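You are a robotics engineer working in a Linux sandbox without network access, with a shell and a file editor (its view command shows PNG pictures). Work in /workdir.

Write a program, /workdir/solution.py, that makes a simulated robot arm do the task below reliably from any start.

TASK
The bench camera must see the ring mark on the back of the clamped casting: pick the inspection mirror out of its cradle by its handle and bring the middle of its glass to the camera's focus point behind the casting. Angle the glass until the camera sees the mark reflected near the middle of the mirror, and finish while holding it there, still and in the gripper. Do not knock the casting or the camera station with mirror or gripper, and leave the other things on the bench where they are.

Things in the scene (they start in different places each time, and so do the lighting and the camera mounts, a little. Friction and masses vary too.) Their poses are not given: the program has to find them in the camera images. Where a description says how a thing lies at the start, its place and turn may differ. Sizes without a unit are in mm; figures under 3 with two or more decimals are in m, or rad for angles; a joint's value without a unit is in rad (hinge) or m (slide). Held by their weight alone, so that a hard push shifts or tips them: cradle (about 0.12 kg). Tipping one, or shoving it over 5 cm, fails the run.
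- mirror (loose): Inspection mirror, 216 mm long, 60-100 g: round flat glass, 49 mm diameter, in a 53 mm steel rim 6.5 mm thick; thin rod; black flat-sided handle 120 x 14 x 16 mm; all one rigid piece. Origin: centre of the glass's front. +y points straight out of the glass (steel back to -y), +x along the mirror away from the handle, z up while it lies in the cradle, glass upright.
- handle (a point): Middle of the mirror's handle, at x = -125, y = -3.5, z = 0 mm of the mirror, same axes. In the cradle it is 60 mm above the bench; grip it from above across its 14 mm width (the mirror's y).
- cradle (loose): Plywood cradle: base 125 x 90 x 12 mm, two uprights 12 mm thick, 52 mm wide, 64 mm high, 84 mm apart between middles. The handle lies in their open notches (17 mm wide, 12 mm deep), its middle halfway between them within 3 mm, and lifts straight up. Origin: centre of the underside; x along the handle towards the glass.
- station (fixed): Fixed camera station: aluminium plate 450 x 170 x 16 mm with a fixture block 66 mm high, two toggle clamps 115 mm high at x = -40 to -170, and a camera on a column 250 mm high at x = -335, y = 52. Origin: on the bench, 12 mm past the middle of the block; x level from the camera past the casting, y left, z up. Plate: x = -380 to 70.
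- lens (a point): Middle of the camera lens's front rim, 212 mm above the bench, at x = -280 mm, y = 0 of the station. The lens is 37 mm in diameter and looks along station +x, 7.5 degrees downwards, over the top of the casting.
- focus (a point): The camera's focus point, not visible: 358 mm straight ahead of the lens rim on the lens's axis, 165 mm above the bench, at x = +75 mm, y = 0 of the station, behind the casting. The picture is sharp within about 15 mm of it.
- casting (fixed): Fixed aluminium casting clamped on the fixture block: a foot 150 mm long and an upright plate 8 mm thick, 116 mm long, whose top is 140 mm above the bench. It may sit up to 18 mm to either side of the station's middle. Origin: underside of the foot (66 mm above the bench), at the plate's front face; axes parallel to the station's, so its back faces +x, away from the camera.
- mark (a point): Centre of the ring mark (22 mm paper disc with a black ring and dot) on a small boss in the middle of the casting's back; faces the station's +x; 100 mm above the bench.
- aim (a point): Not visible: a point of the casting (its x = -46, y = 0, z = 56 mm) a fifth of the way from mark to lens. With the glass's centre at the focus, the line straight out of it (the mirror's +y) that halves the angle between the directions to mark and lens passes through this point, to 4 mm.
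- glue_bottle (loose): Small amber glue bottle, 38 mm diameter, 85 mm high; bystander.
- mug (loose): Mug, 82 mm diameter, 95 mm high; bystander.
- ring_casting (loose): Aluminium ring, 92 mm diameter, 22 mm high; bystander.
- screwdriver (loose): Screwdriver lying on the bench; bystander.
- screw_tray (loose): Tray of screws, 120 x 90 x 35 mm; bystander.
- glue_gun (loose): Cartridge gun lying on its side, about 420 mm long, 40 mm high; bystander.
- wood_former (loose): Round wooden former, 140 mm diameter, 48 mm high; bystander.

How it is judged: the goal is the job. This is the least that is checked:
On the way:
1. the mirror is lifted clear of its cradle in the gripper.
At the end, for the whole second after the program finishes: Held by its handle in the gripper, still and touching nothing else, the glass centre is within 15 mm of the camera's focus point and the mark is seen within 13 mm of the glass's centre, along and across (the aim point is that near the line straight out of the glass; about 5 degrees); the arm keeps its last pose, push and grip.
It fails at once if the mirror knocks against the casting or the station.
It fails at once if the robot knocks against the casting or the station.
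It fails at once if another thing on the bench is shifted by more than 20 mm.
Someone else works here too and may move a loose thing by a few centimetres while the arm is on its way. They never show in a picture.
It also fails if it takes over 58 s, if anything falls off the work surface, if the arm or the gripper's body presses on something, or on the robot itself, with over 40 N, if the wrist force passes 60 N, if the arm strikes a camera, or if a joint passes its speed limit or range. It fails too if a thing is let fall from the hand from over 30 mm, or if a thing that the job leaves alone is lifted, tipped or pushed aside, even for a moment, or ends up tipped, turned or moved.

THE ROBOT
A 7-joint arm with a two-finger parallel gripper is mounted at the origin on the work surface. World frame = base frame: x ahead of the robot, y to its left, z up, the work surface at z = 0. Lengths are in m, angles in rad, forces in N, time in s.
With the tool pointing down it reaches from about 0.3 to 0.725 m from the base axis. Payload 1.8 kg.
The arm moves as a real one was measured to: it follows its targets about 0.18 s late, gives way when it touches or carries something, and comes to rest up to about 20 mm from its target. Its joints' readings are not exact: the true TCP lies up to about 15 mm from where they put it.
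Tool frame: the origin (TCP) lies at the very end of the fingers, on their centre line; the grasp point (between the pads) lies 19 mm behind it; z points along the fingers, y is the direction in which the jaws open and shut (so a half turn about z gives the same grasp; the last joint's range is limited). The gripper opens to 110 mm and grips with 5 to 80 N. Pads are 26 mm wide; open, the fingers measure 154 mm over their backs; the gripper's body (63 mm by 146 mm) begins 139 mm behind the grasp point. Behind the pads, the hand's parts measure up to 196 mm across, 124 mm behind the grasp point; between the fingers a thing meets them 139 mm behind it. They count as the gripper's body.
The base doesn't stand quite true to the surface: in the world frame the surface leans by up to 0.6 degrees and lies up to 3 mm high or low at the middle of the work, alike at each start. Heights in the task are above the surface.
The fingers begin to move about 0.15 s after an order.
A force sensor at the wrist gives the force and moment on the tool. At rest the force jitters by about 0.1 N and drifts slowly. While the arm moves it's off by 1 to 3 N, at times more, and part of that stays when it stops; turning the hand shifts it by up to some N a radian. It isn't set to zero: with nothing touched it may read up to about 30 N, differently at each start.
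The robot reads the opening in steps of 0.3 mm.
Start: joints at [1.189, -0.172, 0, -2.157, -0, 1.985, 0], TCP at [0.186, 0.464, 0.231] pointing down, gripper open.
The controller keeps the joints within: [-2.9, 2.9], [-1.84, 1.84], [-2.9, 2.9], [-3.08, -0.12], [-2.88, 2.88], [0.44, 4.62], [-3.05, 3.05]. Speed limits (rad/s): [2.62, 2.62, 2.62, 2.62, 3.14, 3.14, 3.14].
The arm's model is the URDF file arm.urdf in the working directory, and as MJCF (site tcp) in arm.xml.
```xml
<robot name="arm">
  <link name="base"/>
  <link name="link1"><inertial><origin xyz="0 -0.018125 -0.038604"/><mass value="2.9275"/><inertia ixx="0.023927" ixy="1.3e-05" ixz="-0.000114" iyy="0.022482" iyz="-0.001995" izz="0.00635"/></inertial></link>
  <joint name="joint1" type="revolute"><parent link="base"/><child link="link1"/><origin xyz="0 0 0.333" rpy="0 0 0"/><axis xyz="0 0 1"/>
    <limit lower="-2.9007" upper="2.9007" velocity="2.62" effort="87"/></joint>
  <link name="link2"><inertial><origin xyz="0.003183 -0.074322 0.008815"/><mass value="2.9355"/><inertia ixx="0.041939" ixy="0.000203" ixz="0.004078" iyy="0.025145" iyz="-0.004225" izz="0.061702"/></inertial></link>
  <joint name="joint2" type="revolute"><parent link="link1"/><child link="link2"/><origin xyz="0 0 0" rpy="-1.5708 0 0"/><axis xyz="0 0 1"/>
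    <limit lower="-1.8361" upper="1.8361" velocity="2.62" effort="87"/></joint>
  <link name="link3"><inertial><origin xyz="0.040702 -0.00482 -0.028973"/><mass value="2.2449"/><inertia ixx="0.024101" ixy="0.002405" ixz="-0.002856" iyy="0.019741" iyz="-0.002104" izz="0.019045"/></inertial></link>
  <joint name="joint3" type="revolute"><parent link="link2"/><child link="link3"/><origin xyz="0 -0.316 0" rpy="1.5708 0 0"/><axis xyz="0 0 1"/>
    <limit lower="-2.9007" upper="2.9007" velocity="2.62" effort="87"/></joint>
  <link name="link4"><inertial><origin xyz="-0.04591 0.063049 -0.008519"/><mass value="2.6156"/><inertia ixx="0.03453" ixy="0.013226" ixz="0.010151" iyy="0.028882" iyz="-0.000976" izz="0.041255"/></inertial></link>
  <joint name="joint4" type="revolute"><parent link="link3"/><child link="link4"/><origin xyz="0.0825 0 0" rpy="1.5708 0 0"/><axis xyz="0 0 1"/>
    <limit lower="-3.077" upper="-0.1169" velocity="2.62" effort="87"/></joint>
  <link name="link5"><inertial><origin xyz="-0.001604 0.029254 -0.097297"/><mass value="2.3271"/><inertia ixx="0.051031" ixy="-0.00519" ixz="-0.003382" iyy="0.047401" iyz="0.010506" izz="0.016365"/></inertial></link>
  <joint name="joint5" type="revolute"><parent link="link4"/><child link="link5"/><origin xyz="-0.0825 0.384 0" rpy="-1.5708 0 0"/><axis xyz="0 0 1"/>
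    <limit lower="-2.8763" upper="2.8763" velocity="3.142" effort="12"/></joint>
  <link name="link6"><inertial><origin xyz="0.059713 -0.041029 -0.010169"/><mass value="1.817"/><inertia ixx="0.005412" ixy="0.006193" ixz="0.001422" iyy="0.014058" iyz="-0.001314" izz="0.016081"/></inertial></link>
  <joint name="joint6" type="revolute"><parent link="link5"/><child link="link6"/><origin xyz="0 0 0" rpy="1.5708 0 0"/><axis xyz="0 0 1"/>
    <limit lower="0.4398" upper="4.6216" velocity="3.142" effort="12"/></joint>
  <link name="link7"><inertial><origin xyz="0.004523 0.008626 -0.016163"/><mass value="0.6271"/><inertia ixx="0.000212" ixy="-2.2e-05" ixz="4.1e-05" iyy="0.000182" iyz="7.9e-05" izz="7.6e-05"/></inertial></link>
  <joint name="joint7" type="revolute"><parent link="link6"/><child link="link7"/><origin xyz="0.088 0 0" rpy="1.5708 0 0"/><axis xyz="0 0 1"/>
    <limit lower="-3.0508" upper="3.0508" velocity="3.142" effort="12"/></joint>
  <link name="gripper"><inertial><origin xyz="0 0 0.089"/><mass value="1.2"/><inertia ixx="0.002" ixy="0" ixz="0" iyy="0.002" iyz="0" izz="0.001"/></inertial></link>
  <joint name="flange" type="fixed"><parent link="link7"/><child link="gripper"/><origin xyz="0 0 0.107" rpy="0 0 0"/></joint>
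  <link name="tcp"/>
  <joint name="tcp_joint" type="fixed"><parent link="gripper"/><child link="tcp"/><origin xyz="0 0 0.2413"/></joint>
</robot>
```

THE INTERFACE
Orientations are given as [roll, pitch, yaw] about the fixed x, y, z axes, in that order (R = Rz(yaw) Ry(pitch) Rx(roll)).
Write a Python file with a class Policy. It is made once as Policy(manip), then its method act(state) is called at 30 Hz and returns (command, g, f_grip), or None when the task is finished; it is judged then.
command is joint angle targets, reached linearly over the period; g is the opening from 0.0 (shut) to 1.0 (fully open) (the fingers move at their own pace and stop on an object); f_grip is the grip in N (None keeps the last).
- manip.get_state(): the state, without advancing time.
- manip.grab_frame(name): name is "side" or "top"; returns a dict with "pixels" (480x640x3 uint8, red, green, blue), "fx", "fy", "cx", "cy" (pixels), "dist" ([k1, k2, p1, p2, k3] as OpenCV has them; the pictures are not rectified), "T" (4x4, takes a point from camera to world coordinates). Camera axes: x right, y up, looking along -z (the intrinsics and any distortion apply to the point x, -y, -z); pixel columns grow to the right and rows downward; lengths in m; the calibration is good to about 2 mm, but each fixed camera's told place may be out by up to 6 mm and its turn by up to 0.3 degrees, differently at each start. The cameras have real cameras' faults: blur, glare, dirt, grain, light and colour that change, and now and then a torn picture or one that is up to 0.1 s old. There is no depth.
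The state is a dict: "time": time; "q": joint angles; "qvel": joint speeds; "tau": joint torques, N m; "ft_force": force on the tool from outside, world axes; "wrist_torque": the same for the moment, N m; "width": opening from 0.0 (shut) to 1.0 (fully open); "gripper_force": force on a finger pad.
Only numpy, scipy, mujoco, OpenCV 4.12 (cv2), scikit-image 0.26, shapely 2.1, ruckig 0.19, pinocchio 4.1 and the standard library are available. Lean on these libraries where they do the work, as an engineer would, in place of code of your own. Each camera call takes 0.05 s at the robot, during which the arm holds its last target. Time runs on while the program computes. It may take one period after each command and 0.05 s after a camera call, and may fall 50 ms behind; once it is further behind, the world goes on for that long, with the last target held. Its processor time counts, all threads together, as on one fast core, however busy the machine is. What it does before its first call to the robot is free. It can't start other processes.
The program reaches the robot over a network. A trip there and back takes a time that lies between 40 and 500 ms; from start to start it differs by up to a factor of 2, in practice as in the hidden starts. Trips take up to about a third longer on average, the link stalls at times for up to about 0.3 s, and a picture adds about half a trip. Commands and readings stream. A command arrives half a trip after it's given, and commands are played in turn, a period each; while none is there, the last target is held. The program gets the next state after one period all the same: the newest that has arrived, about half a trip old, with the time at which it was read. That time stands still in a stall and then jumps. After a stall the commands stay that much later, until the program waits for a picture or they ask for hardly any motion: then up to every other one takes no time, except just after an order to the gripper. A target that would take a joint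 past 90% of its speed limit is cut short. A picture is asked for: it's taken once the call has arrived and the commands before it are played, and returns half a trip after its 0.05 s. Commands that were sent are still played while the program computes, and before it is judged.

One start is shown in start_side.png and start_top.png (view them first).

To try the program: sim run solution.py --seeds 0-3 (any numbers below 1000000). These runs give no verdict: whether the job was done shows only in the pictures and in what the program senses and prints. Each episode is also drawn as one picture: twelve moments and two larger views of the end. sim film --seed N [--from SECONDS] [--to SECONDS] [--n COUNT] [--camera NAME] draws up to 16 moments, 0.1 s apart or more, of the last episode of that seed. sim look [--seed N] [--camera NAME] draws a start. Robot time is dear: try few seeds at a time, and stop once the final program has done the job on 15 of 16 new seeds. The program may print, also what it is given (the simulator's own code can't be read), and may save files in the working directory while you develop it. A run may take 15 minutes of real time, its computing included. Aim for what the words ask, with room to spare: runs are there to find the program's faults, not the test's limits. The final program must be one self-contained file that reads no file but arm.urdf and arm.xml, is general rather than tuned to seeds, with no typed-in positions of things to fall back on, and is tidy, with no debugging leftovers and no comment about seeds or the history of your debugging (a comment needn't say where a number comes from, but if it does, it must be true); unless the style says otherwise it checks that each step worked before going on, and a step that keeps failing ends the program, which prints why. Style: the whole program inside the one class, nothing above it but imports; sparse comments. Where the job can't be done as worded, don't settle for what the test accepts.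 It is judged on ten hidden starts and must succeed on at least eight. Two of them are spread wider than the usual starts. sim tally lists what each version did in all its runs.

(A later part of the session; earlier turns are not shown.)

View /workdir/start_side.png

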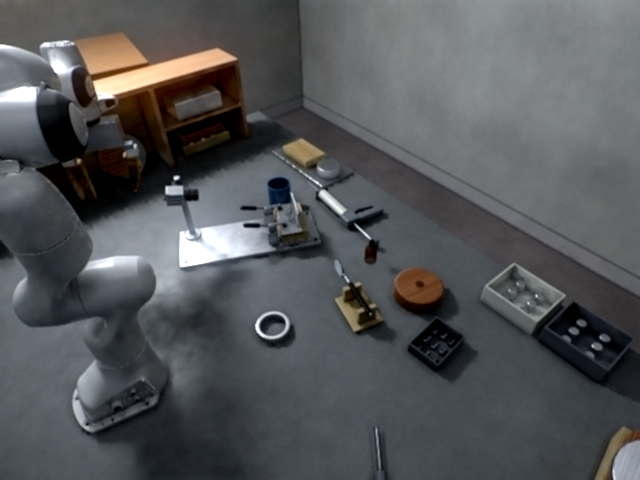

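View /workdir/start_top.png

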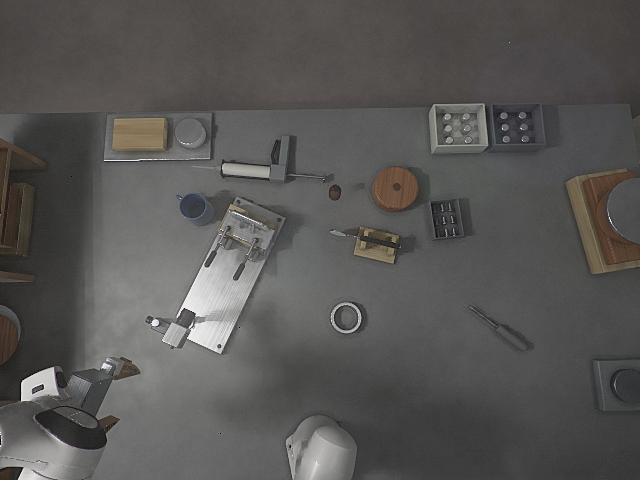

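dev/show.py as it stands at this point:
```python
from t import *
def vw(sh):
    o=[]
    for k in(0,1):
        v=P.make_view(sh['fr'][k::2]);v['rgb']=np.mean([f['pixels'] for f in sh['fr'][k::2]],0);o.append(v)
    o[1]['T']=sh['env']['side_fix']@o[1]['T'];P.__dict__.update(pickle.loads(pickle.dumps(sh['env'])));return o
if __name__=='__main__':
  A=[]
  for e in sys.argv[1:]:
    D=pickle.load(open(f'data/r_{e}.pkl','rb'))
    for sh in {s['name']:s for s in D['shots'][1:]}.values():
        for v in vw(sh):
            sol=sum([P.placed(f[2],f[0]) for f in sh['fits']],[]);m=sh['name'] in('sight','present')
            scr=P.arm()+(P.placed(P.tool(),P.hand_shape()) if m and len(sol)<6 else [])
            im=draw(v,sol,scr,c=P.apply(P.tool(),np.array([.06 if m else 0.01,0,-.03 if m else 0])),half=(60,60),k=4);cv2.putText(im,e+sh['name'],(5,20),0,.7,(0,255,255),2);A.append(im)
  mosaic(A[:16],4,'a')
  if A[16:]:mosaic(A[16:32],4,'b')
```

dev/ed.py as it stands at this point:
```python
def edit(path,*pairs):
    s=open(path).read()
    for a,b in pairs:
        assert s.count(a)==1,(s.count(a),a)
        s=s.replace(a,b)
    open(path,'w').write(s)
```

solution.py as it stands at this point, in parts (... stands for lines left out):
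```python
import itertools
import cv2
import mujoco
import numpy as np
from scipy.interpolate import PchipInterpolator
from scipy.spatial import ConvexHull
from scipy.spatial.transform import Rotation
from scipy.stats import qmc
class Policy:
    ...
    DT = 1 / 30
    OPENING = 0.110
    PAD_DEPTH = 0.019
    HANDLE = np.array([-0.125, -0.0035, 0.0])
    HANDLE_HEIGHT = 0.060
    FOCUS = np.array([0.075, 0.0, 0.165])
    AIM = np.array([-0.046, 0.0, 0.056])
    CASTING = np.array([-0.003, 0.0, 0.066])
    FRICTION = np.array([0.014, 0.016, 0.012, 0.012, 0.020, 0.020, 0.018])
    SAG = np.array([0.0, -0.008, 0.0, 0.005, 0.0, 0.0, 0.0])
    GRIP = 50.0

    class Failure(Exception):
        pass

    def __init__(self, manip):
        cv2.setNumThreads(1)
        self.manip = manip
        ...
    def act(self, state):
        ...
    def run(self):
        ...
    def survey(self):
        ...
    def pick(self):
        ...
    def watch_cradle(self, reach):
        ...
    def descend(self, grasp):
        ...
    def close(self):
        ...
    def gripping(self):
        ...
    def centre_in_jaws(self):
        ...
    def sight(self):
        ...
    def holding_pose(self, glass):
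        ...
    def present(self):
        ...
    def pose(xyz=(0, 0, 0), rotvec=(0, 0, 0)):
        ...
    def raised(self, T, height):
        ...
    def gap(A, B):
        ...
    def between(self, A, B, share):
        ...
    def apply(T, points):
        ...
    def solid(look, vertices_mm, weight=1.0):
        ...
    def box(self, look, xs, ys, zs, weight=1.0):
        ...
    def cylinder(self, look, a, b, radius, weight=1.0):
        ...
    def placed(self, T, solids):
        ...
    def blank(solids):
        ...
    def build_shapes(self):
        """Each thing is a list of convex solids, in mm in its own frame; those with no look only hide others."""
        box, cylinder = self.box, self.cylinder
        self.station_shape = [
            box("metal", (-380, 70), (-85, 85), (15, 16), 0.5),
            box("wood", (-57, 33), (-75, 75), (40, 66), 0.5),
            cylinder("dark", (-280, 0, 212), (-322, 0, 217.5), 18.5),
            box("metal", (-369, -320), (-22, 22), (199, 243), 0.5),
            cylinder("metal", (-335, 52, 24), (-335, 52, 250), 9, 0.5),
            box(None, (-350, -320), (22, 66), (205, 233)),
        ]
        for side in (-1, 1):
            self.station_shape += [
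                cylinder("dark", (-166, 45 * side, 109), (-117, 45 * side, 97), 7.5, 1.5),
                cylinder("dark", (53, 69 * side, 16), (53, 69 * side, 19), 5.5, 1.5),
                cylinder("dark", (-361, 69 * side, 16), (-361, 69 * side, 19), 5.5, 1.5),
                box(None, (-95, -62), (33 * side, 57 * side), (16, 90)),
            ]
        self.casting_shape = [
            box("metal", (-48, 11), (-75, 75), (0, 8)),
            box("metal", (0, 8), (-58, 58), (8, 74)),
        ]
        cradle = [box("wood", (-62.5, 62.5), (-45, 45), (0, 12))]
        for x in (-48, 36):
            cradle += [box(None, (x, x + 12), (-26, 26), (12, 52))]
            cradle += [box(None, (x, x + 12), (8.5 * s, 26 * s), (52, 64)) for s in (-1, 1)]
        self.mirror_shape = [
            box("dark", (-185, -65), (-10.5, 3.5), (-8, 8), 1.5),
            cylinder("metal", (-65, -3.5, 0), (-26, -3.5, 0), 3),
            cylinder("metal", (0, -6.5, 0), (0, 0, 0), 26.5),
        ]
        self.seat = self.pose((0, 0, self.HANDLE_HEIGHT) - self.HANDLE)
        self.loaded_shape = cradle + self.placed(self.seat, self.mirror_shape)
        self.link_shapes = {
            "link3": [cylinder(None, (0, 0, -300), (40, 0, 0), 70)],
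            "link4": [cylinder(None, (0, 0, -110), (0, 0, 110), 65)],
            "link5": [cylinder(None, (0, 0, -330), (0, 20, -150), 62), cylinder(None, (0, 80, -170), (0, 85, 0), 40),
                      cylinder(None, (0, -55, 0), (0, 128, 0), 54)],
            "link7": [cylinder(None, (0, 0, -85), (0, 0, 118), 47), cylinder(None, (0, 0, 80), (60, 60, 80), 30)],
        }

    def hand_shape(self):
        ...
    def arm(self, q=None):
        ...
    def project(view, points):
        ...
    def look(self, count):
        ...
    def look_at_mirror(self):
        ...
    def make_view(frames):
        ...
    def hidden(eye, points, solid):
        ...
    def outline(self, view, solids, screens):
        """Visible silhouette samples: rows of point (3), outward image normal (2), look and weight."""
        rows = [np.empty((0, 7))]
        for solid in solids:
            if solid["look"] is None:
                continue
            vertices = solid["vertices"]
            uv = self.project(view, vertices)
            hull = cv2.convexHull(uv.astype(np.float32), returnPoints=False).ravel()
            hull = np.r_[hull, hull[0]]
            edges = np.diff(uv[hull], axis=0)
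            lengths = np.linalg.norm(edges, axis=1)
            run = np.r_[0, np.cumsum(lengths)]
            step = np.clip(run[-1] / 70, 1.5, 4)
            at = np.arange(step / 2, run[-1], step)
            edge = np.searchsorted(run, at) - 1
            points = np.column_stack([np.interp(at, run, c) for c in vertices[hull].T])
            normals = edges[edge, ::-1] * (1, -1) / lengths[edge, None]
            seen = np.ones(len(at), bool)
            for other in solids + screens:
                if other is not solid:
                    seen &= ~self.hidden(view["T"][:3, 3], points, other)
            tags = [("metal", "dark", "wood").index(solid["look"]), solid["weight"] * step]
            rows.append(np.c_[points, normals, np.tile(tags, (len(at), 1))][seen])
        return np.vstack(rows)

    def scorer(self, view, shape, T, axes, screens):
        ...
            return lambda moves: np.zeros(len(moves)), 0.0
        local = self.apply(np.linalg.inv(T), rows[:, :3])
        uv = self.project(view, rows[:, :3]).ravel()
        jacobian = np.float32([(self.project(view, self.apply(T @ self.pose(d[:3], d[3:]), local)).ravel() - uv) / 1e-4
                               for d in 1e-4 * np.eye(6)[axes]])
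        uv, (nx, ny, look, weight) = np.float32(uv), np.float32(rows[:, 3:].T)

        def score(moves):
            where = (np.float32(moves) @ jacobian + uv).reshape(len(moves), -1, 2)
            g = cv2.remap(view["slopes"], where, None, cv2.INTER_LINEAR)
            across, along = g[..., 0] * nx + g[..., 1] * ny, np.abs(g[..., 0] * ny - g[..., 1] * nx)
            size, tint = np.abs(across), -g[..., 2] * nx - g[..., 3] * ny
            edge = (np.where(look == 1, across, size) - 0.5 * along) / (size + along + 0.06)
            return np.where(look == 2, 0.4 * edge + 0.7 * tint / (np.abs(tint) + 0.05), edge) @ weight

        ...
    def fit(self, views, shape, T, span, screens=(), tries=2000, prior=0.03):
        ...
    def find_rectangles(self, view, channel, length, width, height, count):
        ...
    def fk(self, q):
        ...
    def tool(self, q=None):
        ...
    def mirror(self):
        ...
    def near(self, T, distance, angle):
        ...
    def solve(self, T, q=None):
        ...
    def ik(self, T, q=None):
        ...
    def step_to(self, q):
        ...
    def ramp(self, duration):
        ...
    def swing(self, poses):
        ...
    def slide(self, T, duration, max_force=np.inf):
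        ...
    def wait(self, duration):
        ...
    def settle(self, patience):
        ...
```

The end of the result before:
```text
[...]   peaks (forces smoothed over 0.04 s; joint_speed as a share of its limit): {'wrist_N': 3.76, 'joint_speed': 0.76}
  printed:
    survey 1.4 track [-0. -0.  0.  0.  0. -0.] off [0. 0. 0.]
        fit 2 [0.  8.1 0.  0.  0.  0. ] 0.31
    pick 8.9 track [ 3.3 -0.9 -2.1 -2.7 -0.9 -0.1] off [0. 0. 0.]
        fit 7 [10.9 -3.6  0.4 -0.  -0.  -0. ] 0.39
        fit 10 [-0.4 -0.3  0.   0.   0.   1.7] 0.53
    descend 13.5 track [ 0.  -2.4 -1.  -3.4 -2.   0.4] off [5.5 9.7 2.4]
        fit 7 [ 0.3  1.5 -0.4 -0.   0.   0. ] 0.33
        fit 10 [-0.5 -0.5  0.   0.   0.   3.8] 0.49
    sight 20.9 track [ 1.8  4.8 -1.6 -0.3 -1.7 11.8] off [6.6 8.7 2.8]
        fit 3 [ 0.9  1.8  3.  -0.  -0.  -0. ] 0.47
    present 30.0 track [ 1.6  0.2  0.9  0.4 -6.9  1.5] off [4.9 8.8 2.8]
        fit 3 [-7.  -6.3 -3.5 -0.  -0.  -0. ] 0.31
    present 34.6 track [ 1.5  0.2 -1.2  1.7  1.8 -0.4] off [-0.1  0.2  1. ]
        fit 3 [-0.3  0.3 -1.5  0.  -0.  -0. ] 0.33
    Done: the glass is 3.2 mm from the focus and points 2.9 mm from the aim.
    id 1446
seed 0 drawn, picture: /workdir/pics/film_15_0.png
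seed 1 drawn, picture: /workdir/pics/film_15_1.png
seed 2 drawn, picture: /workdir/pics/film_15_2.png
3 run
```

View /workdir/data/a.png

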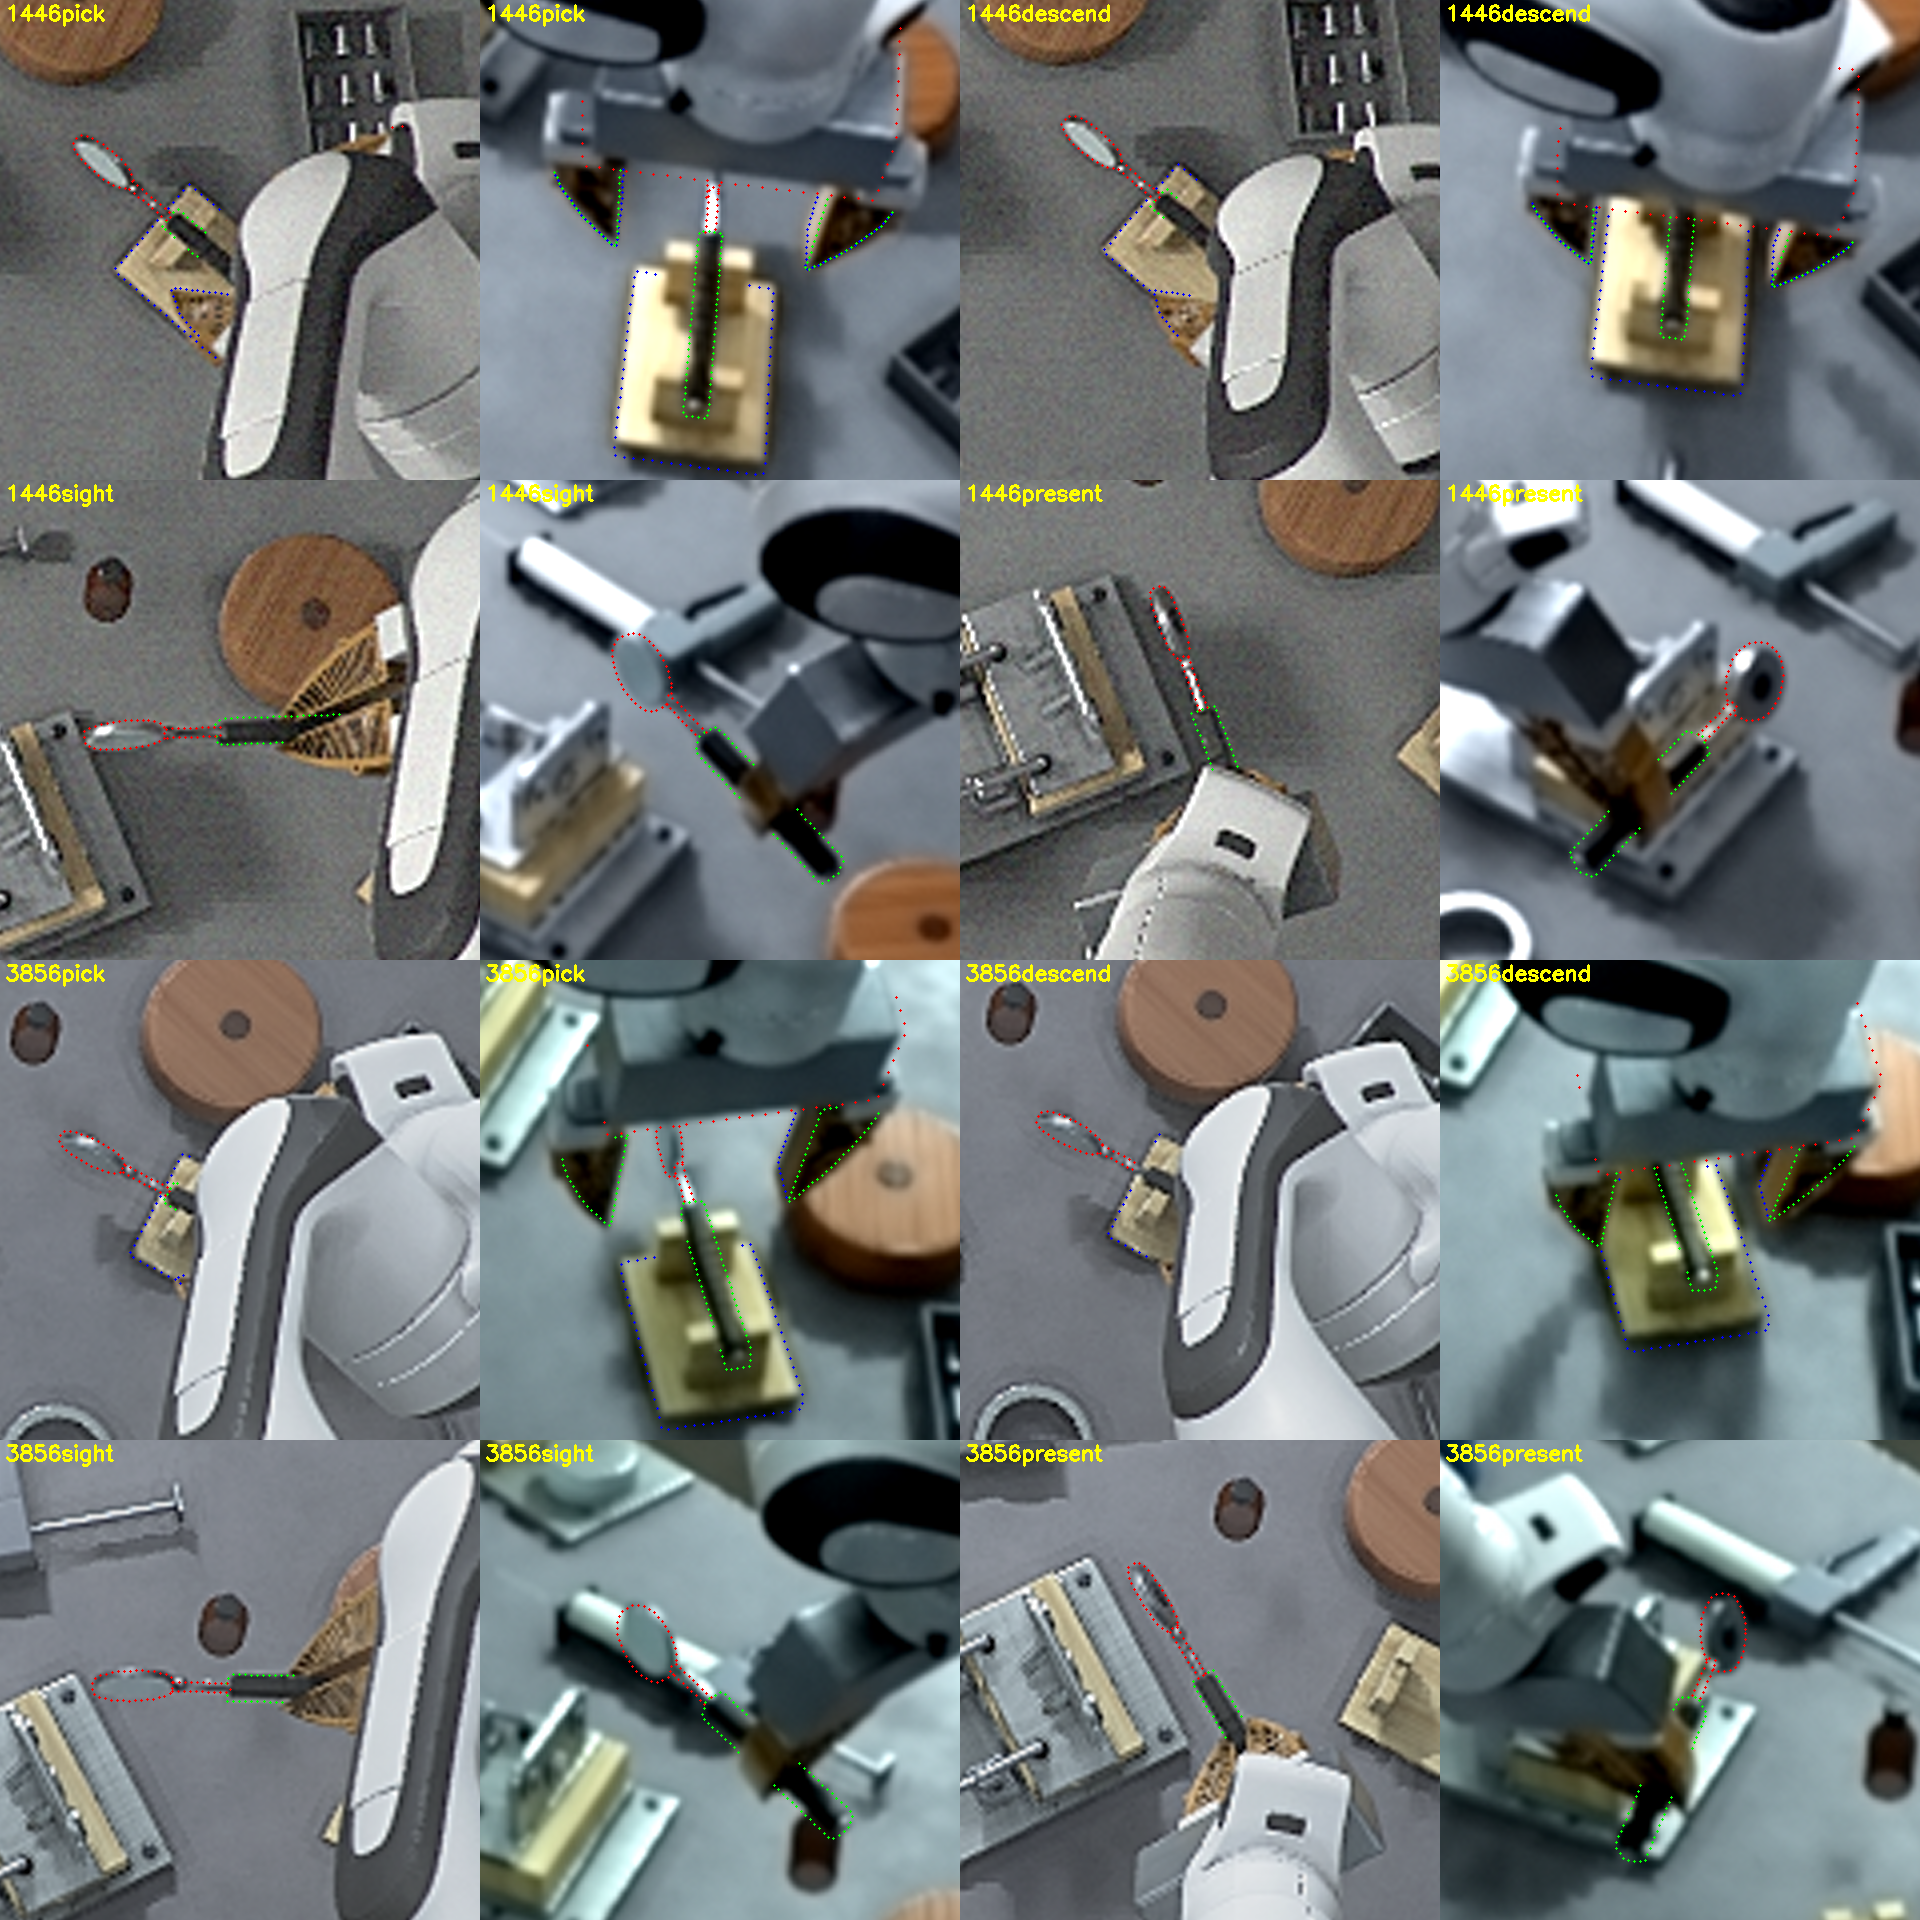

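```bash
cd /workdir; cat > dev/f.py <<'E'
from show import *
A=[]
for e in sys.argv[1:]:
    D=pickle.load(open(f'data/r_{e}.pkl','rb'));s0=D['shots'][0];s0['env']['side_fix']=D['shots'][1]['env']['side_fix'];bg=vw(s0)
    for sh in D['shots']:
        if sh['name'] not in('sight','present'):continue
        V=vw(sh);dv=[dict(v,slopes=v['slopes']-b['slopes']) for v,b in zip(V,bg)];scr=P.arm()+P.placed(P.tool(),P.hand_shape());M=P.mirror()
        out=[]
        for vs,sp in((V,(.015,.015,.015,0,0,0)),(dv,(.015,.015,.015,0,0,0)),(V+dv,(.012,.012,.012,0,.04,.04))):
            R,q=P.fit(vs,P.mirror_shape,M,sp,scr,tries=8000,prior=0.003);out+=[rel(M,R)[np.flatnonzero(sp)],round(float(q),2)]
        H,q=P.fit(V,P.hand_shape(),P.tool(),(.015,.015,.015,0,0,0),P.arm()+P.placed(M,P.mirror_shape),tries=4000,prior=.003)
        print(e,sh['name'],*out,'hand',rel(M,H@P.held)[:3],round(float(q),2))
    for v in V:
        for d in(0,1):A.append(draw(v,P.placed(sh['fits'][-1][2],P.mirror_shape),scr,c=P.apply(M,np.array([-.075,0,0])),half=(40,45),k=6,dots=d))
mosaic(A,4,'a')
A=[]
for i in range(10):
    fr=[f for k,f in pickle.load(open(f'data/s{i}.pkl','rb'))]
    class M:
        it=iter(fr*3)
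        def grab_frame(s,n):return next(s.it)
        def get_state(s):return {}
    P.manip=M();P.side_fix=np.eye(4);P.survey();C0=P.station@P.pose(P.CASTING)
    r=[P.fit(vs,P.casting_shape,C0,(0,.021,0,0,0,0),tries=100,prior=0) for vs in(P.backgrounds[:1],P.backgrounds[1:],P.backgrounds)]
    fl=[P.fit(P.backgrounds[:1],P.loaded_shape,P.cradle@P.pose(rotvec=(0,0,a)),(.01,.01,0,0,0,.1))[1]*100 for a in(0,np.pi)]
    gl=[P.fit(P.backgrounds,P.mirror_shape[1:],P.cradle@P.pose(rotvec=(0,0,a))@P.seat,(.004,.004,0,0,0,0))[1]*100 for a in(0,np.pi)]
    print(i,np.array([(rel(C0,a)[1],b*100) for a,b in r]).ravel(),np.array(fl),np.array(gl),rel(P.station,P.side_fix@P.station))
    for k,v in enumerate(P.backgrounds):
        v['rgb']=np.mean([f['pixels'] for f in fr[k::2]],0);A.append(draw(v,P.placed(P.casting,P.casting_shape),half=(40,40),k=4))
mosaic(A,6,'b')
E
OMP_NUM_THREADS=1 python dev/f.py 4274 3856 1446
```

View /workdir/data/a.png

View /workdir/data/b.png

```text
4274 sight [0.4 0.2 3.4] 0.5 [ 2.2 -0.8  1.3] 0.46 [ 2.6 -0.9  2.9 -0.8 -0.3] 0.49 hand [ 2.4  0.6 -1. ] 0.38
4274 present [-4.   0.3 -6.1] 0.35 [-4.5 -0.1 -5.5] 0.34 [-4.   0.7 -9.4  1.7  0.1] 0.37 hand [  3.9   1.  -13.1] 0.2
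4274 present [ 1.2  1.3 -3.8] 0.35 [ 0.1  0.4 -0.7] 0.32 [ 1.8  1.3 -6.2  1.9  0. ] 0.36 hand [0.5 7.9 5.9] 0.2
4274 present [ 0.2  0.5 -1.6] 0.36 [ 0.2  0.6 -0.9] 0.35 [ 0.5  1.1 -3.5  2.   0.4] 0.37 hand [-7.6 -3.5 13.3] 0.19
3856 sight [-3.7 -0.8  0.5] 0.35 [-5.4 -0.2  5.5] 0.31 [-3.1 -1.  -0.5  0.9  0.2] 0.33 hand [-1.1 -0.3  0.7] 0.32
3856 present [-5.2 -2.8 -2.4] 0.4 [-5.3 -2.9 -1.9] 0.37 [-5.  -3.1 -3.6  1.2 -0.2] 0.4 hand [ -4.4  -2.5 -13.9] 0.26
3856 present [ 1.5  1.3 -4.4] 0.39 [ 1.2  1.3 -2.8] 0.38 [ 1.1  1.1 -3.6  1.6  0.3] 0.4 hand [ -0.6  -0.3 -11.1] 0.24
1446 sight [0.7 1.7 2.6] 0.47 [1.8 2.7 4.8] 0.5 [ 1.9  2.4  3.8 -1.1  0.7] 0.48 hand [3.  2.4 1.7] 0.32
1446 present [ -6.   -4.2 -15.4] 0.34 [-7.2 -6.  -4.7] 0.33 [-6.5 -5.6 -8.   1.  -0.4] 0.32 hand [-7.  -3.5 -8.2] 0.2
1446 present [  1.1   2.7 -16.7] 0.35 [-0.5  0.7 -2.4] 0.33 [-0.7  0.7 -4.   0.5 -0.5] 0.33 hand [6.2 2.3 0.7] 0.23
0 [-3.5 33.2 -2.3 39.9 -3.5 36.6] [56.1 51.9] [28.5  5.2] [-17.5   7.8   0.8   0.    0.    0. ]
1 [12.9 34.2 22.  31.2 15.3 31.1] [60.2 50.7] [42.3  2. ] [-1.5 11.4  0.5  0.   0.  -0. ]
2 [-2.3 32.7 -3.7 41.1 -2.  37.1] [56.1 49.5] [41.3  6.9] [ 1.5  2.2 -0.1  0.   0.  -0.3]
3 [ 6.2 33.9 15.5 34.4  8.1 31.2] [59.3 55.9] [38.9 14.1] [ 3.5  2.7 -0.   0.   0.   0.1]
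4 [-1.8 34.2  6.2 31.9 -0.1 31.7] [53.3 47.4] [35.6  5.8] [0.  4.9 0.4 0.  0.  0.1]
5 [-4.6 34.6  5.6 18.8 -0.8 25.5] [57.  51.8] [29.9  4. ] [ 0.3  4.9 -0.7  0.   0.  -0.3]
6 [11.7 38.7 -0.1 25.3 15.8 30.6] [57.  50.4] [36.4  1. ] [ 6.4  2.1  1.   0.   0.  -0. ]
7 [ 8.1 30.4 -4.3 31.   9.3 29.3] [54.3 47.1] [30.7  6.8] [-2.1 -5.4  1.   0.   0.   0.2]
8 [16.6 31.7 22.9 25.4 17.8 27.1] [50.9 46.9] [31.3  7.4] [10.4 11.3  0.8  0.   0.  -0.1]
9 [-2.4 39.   3.9 31.  -2.1 34.2] [59.2 51.6] [34.7  4.1] [-1.7 10.9  0.2  0.   0.  -0.1]
```

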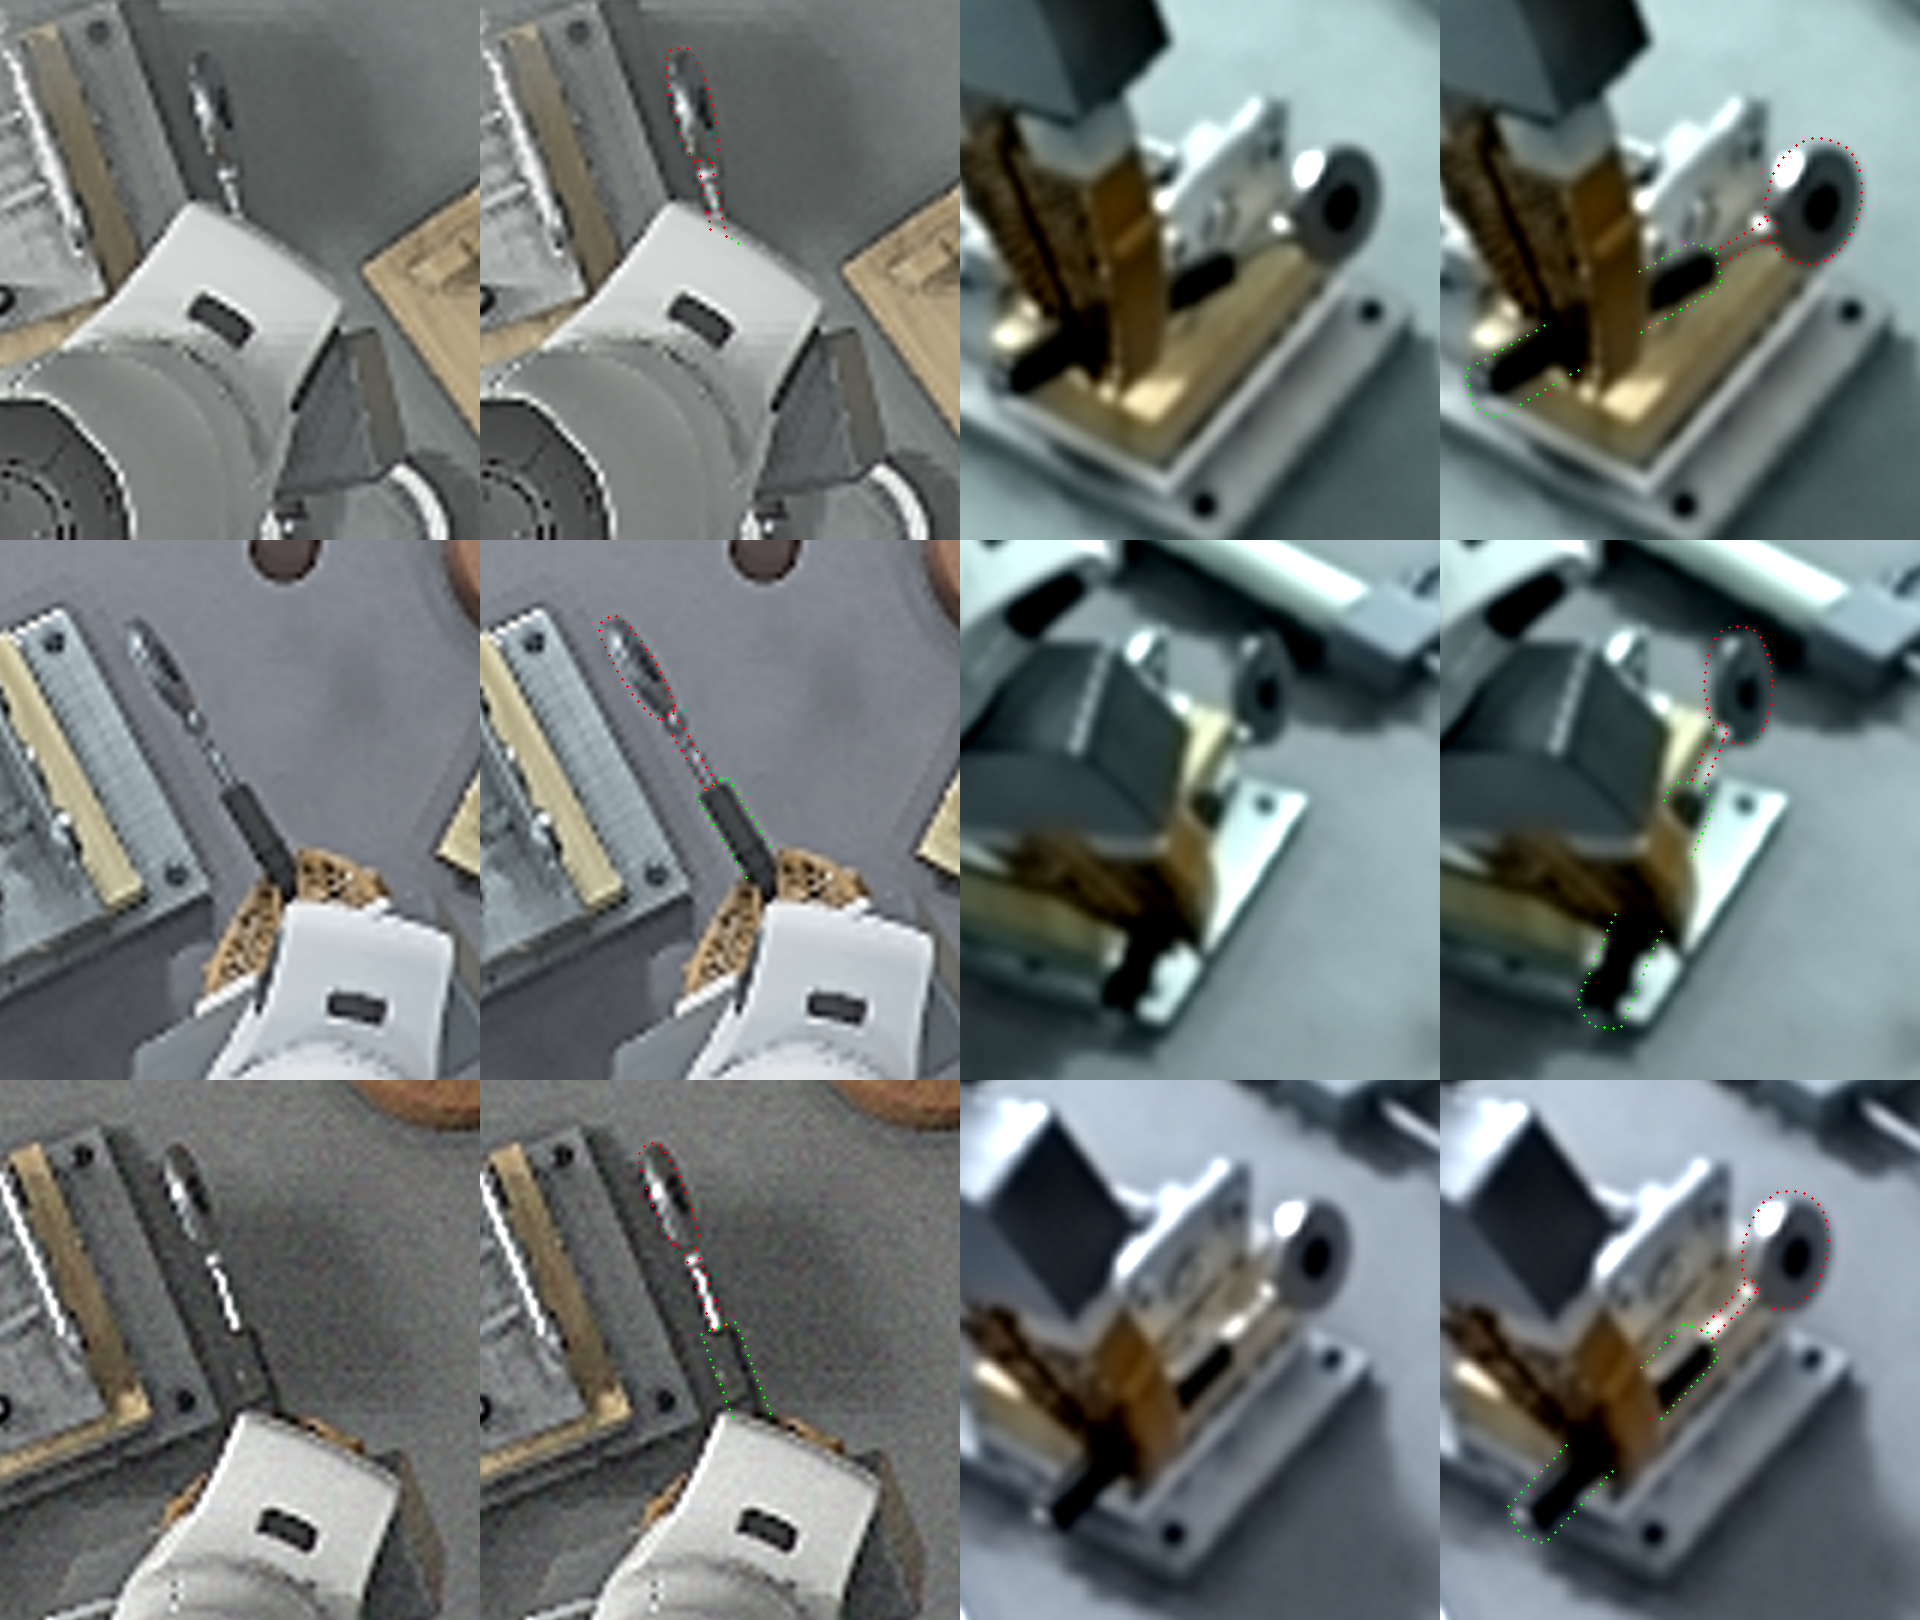

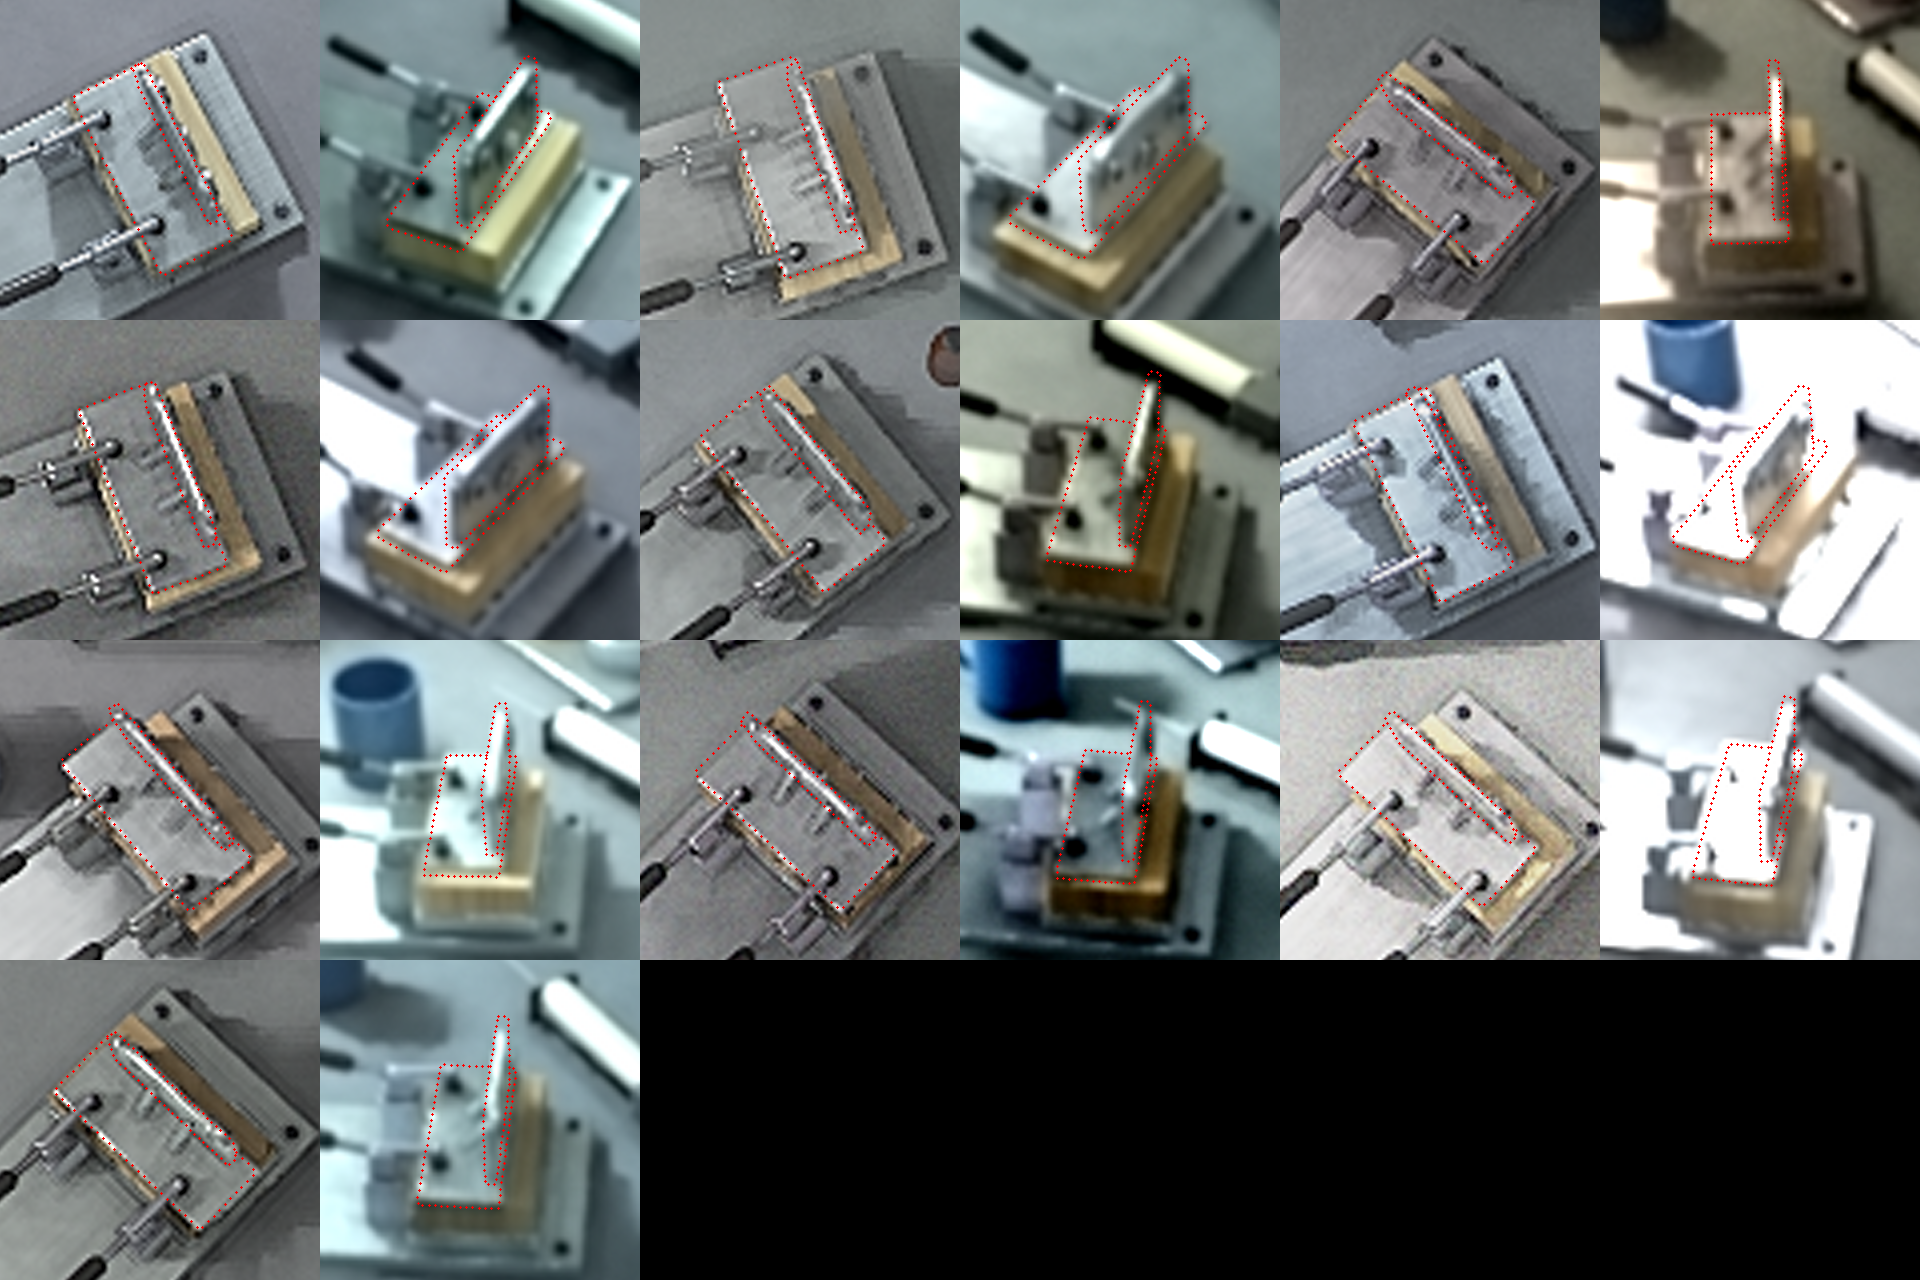

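```bash
cd /workdir; python - <<'E'
import sys;sys.path.insert(0,'dev')
from ed import edit
edit('solution.py',
('''            box("dark", (-185, -65), (-10.5, 3.5), (-8, 8), 1.5),
            cylinder("metal", (-65, -3.5, 0), (-26, -3.5, 0), 3),
            cylinder("metal", (0, -6.5, 0), (0, 0, 0), 26.5),
''','''            self.solid("dark", [(x, np.clip(r * c, -7, 7) - 3.5, r * s) for c, s in circle
                                for x, r in ((-187, 5), (-182, 8), (-68, 8), (-64, 6))]),
            cylinder("metal", (-64, -3.5, 0), (-26, -3.5, 0), 3),
            self.solid("metal", [(r * c, y, r * s) for c, s in circle for y, r in ((0, 26.5), (-4, 26.5), (-6.5, 20))]),
'''),
('''        self.mirror_shape = [''','''        circle = [(np.cos(a), np.sin(a)) for a in np.arange(16) * np.pi / 8]
        self.mirror_shape = ['''),
('''            box("metal", (-48, 11), (-75, 75), (0, 8)),
            box("metal", (0, 8), (-58, 58), (8, 74)),
''','''            box("on wood", (-48, 11), (-75, 75), (0, 8)),
            self.solid("metal", [(x, side * y, z) for x in (0, 8) for side in (-1, 1)
                                 for y, z in ((58, 8), (58, 62), (48, 74))]),
'''),
('''    GRIP = 50.0
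''','''    GRIP = 60.0
    LOOKS = ("metal", "dark", "wood", "on wood")
'''),
('("metal", "dark", "wood").index','self.LOOKS.index'),
('''        def score(moves):''','''        edge_weight = weight * np.float32([1, 1, 0.4, 0.8])[look.astype(int)]
        tint_weight = weight * np.float32([0, 0, 0.7, -0.7])[look.astype(int)]

        def score(moves):'''),
("np.where(look == 2, 0.4 * edge + 0.7 * tint / (np.abs(tint) + 0.05), edge) @ weight","edge @ edge_weight + tint / (np.abs(tint) + 0.05) @ tint_weight"))
edit('dev/f.py',("    for k,v in enumerate(P.b","    sc,m=P.scorer(P.backgrounds[0],P.casting_shape,C0,[1],[]);print('     ',(sc(np.arange(-20,21,2)[:,None]/1000)/m*100).astype(int))\n    for k,v in enumerate(P.b"))
E
OMP_NUM_THREADS=1 python dev/f.py 4274 3856 1446
```

```text
4274 sight [-0.1  0.1  4.5] 0.5 [-0.4 -0.9  1.4] 0.47 [ 0.2 -0.7  5.4 -1.  -0.7] 0.5 hand [ 2.4  0.6 -1. ] 0.37
4274 present [-2.8  0.2 -7.8] 0.4 [-2.6 -0.6 -6.1] 0.38 [ -2.    0.7 -10.5   1.5   0.4] 0.41 hand [  3.9   1.  -13.1] 0.2
4274 present [ 2.8  0.2 -3.8] 0.38 [ 2.  -0.2 -3.1] 0.35 [ 2.9  0.3 -5.9  1.5 -0.6] 0.38 hand [0.7 7.8 5.7] 0.19
4274 present [ 2.2  0.4 -1.1] 0.41 [ 0.6 -0.4 -0.4] 0.38 [ 2.4  0.4 -3.9  1.5 -0.6] 0.42 hand [-7.6 -3.7 13.1] 0.19
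3856 sight [-4.8  0.2  1.6] 0.4 [-3.4 -0.7 -0.1] 0.36 [-5.3  1.   1.6  0.2  0.7] 0.39 hand [-1.1 -0.3  0.7] 0.32
3856 present [-5.5 -2.5 -3.2] 0.42 [-4.6 -2.7 -4.4] 0.4 [-5.6 -2.9 -4.4  2.3 -0.2] 0.42 hand [ -4.4  -2.5 -13.9] 0.25
3856 present [ 0.4 -0.2 -0.5] 0.41 [ 0.3 -0.6  0.8] 0.39 [ 0.7 -0.2 -3.9  2.4 -0.4] 0.43 hand [ -0.7  -0.7 -10.4] 0.23
1446 sight [0.1 1.3 2.9] 0.49 [2.9 1.5 2.5] 0.49 [ 1.2  1.9  4.2 -0.7  0.2] 0.5 hand [ 4.1  3.3 -2.5] 0.32
1446 present [ -4.1  -5.  -12.7] 0.4 [ -4.6  -5.  -11.7] 0.39 [ -4.3  -4.8 -12.3   0.2  -0.1] 0.4 hand [-6.5 -2.7 -7.4] 0.19
1446 present [ 1.4  0.6 -7. ] 0.39 [ 1.5  0.8 -6.4] 0.39 [  1.7   0.9 -10.7   1.6  -0. ] 0.39 hand [6.  1.9 1.2] 0.22
0 [-2.1 39.6 -2.1 44.8 -2.1 42.2] [54.8 51.7] [28.4  4.4] [-17.1   7.7   1.    0.    0.    0.1]
      [25 26 30 26 25 30 29 32 37 39 35 31 28 25 24 24 23 23 24 20 21]
1 [12.  40.1 14.9 32.6 14.6 35.7] [61.4 50.9] [44.4  0.6] [-2.1 11.2  0.2  0.   0.  -0. ]
      [26 26 26 24 26 27 26 25 24 27 28 29 28 27 31 37 40 38 38 36 33]
2 [-4.9 37.5  1.9 50.8 -2.1 43.3] [57.6 50.8] [42.5  8. ] [ 1.5  3.1 -1.1  0.   0.  -0.4]
      [30 30 29 31 31 32 36 37 37 37 34 28 28 28 27 27 26 25 24 23 23]
3 [ 6.5 44.8 14.2 37.7  8.4 39.6] [60.9 57.1] [41.6 14.8] [ 3.   3.1 -0.6  0.   0.   0.1]
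      [27 29 30 28 28 29 26 30 31 31 30 31 39 44 43 40 38 35 32 31 30]
4 [-1.7 39.9  5.5 40.6  0.2 39.2] [53.3 48.3] [34.3  7.2] [0.2 5.  0.8 0.  0.  0.1]
      [33 32 34 33 32 34 33 38 39 39 39 37 34 32 33 34 33 33 31 29 27]
5 [-6.5 40.6  5.7 20.5 -1.8 29.5] [57.2 51.5] [30.   2.8] [ 0.4  4.7 -0.5  0.   0.  -0.3]
      [35 36 33 34 36 33 36 40 39 39 36 33 30 31 30 28 29 28 27 26 27]
6 [12.1 49.3 15.6 26.4 15.3 38.1] [59.7 51.9] [40.6  3.4] [ 6.2  1.1  0.5  0.   0.  -0.1]
      [27 28 30 28 29 31 29 27 27 31 34 34 35 36 42 47 48 48 47 43 39]
7 [ 6.7 41.  15.7 40.   8.1 40.2] [54.6 45.5] [37.4  6.6] [-1.4 -5.9  0.4  0.   0.   0.1]
      [28 32 32 27 31 32 30 28 31 30 32 37 38 40 40 38 33 30 29 28 28]
8 [16.7 43.  22.2 23.8 16.7 33. ] [50.9 46.8] [32.5  7.4] [10.5 11.4 -0.1  0.   0.  -0.2]
      [25 25 26 24 23 23 26 26 23 24 26 26 27 27 32 35 39 38 42 40 34]
9 [-6.6 47.  -1.8 33.  -6.5 39. ] [60.4 51.6] [37.6  3.9] [-1.2 10.6  0.1  0.   0.  -0.2]
      [33 35 38 37 36 38 44 46 43 41 36 32 31 32 33 34 33 31 31 28 28]
```

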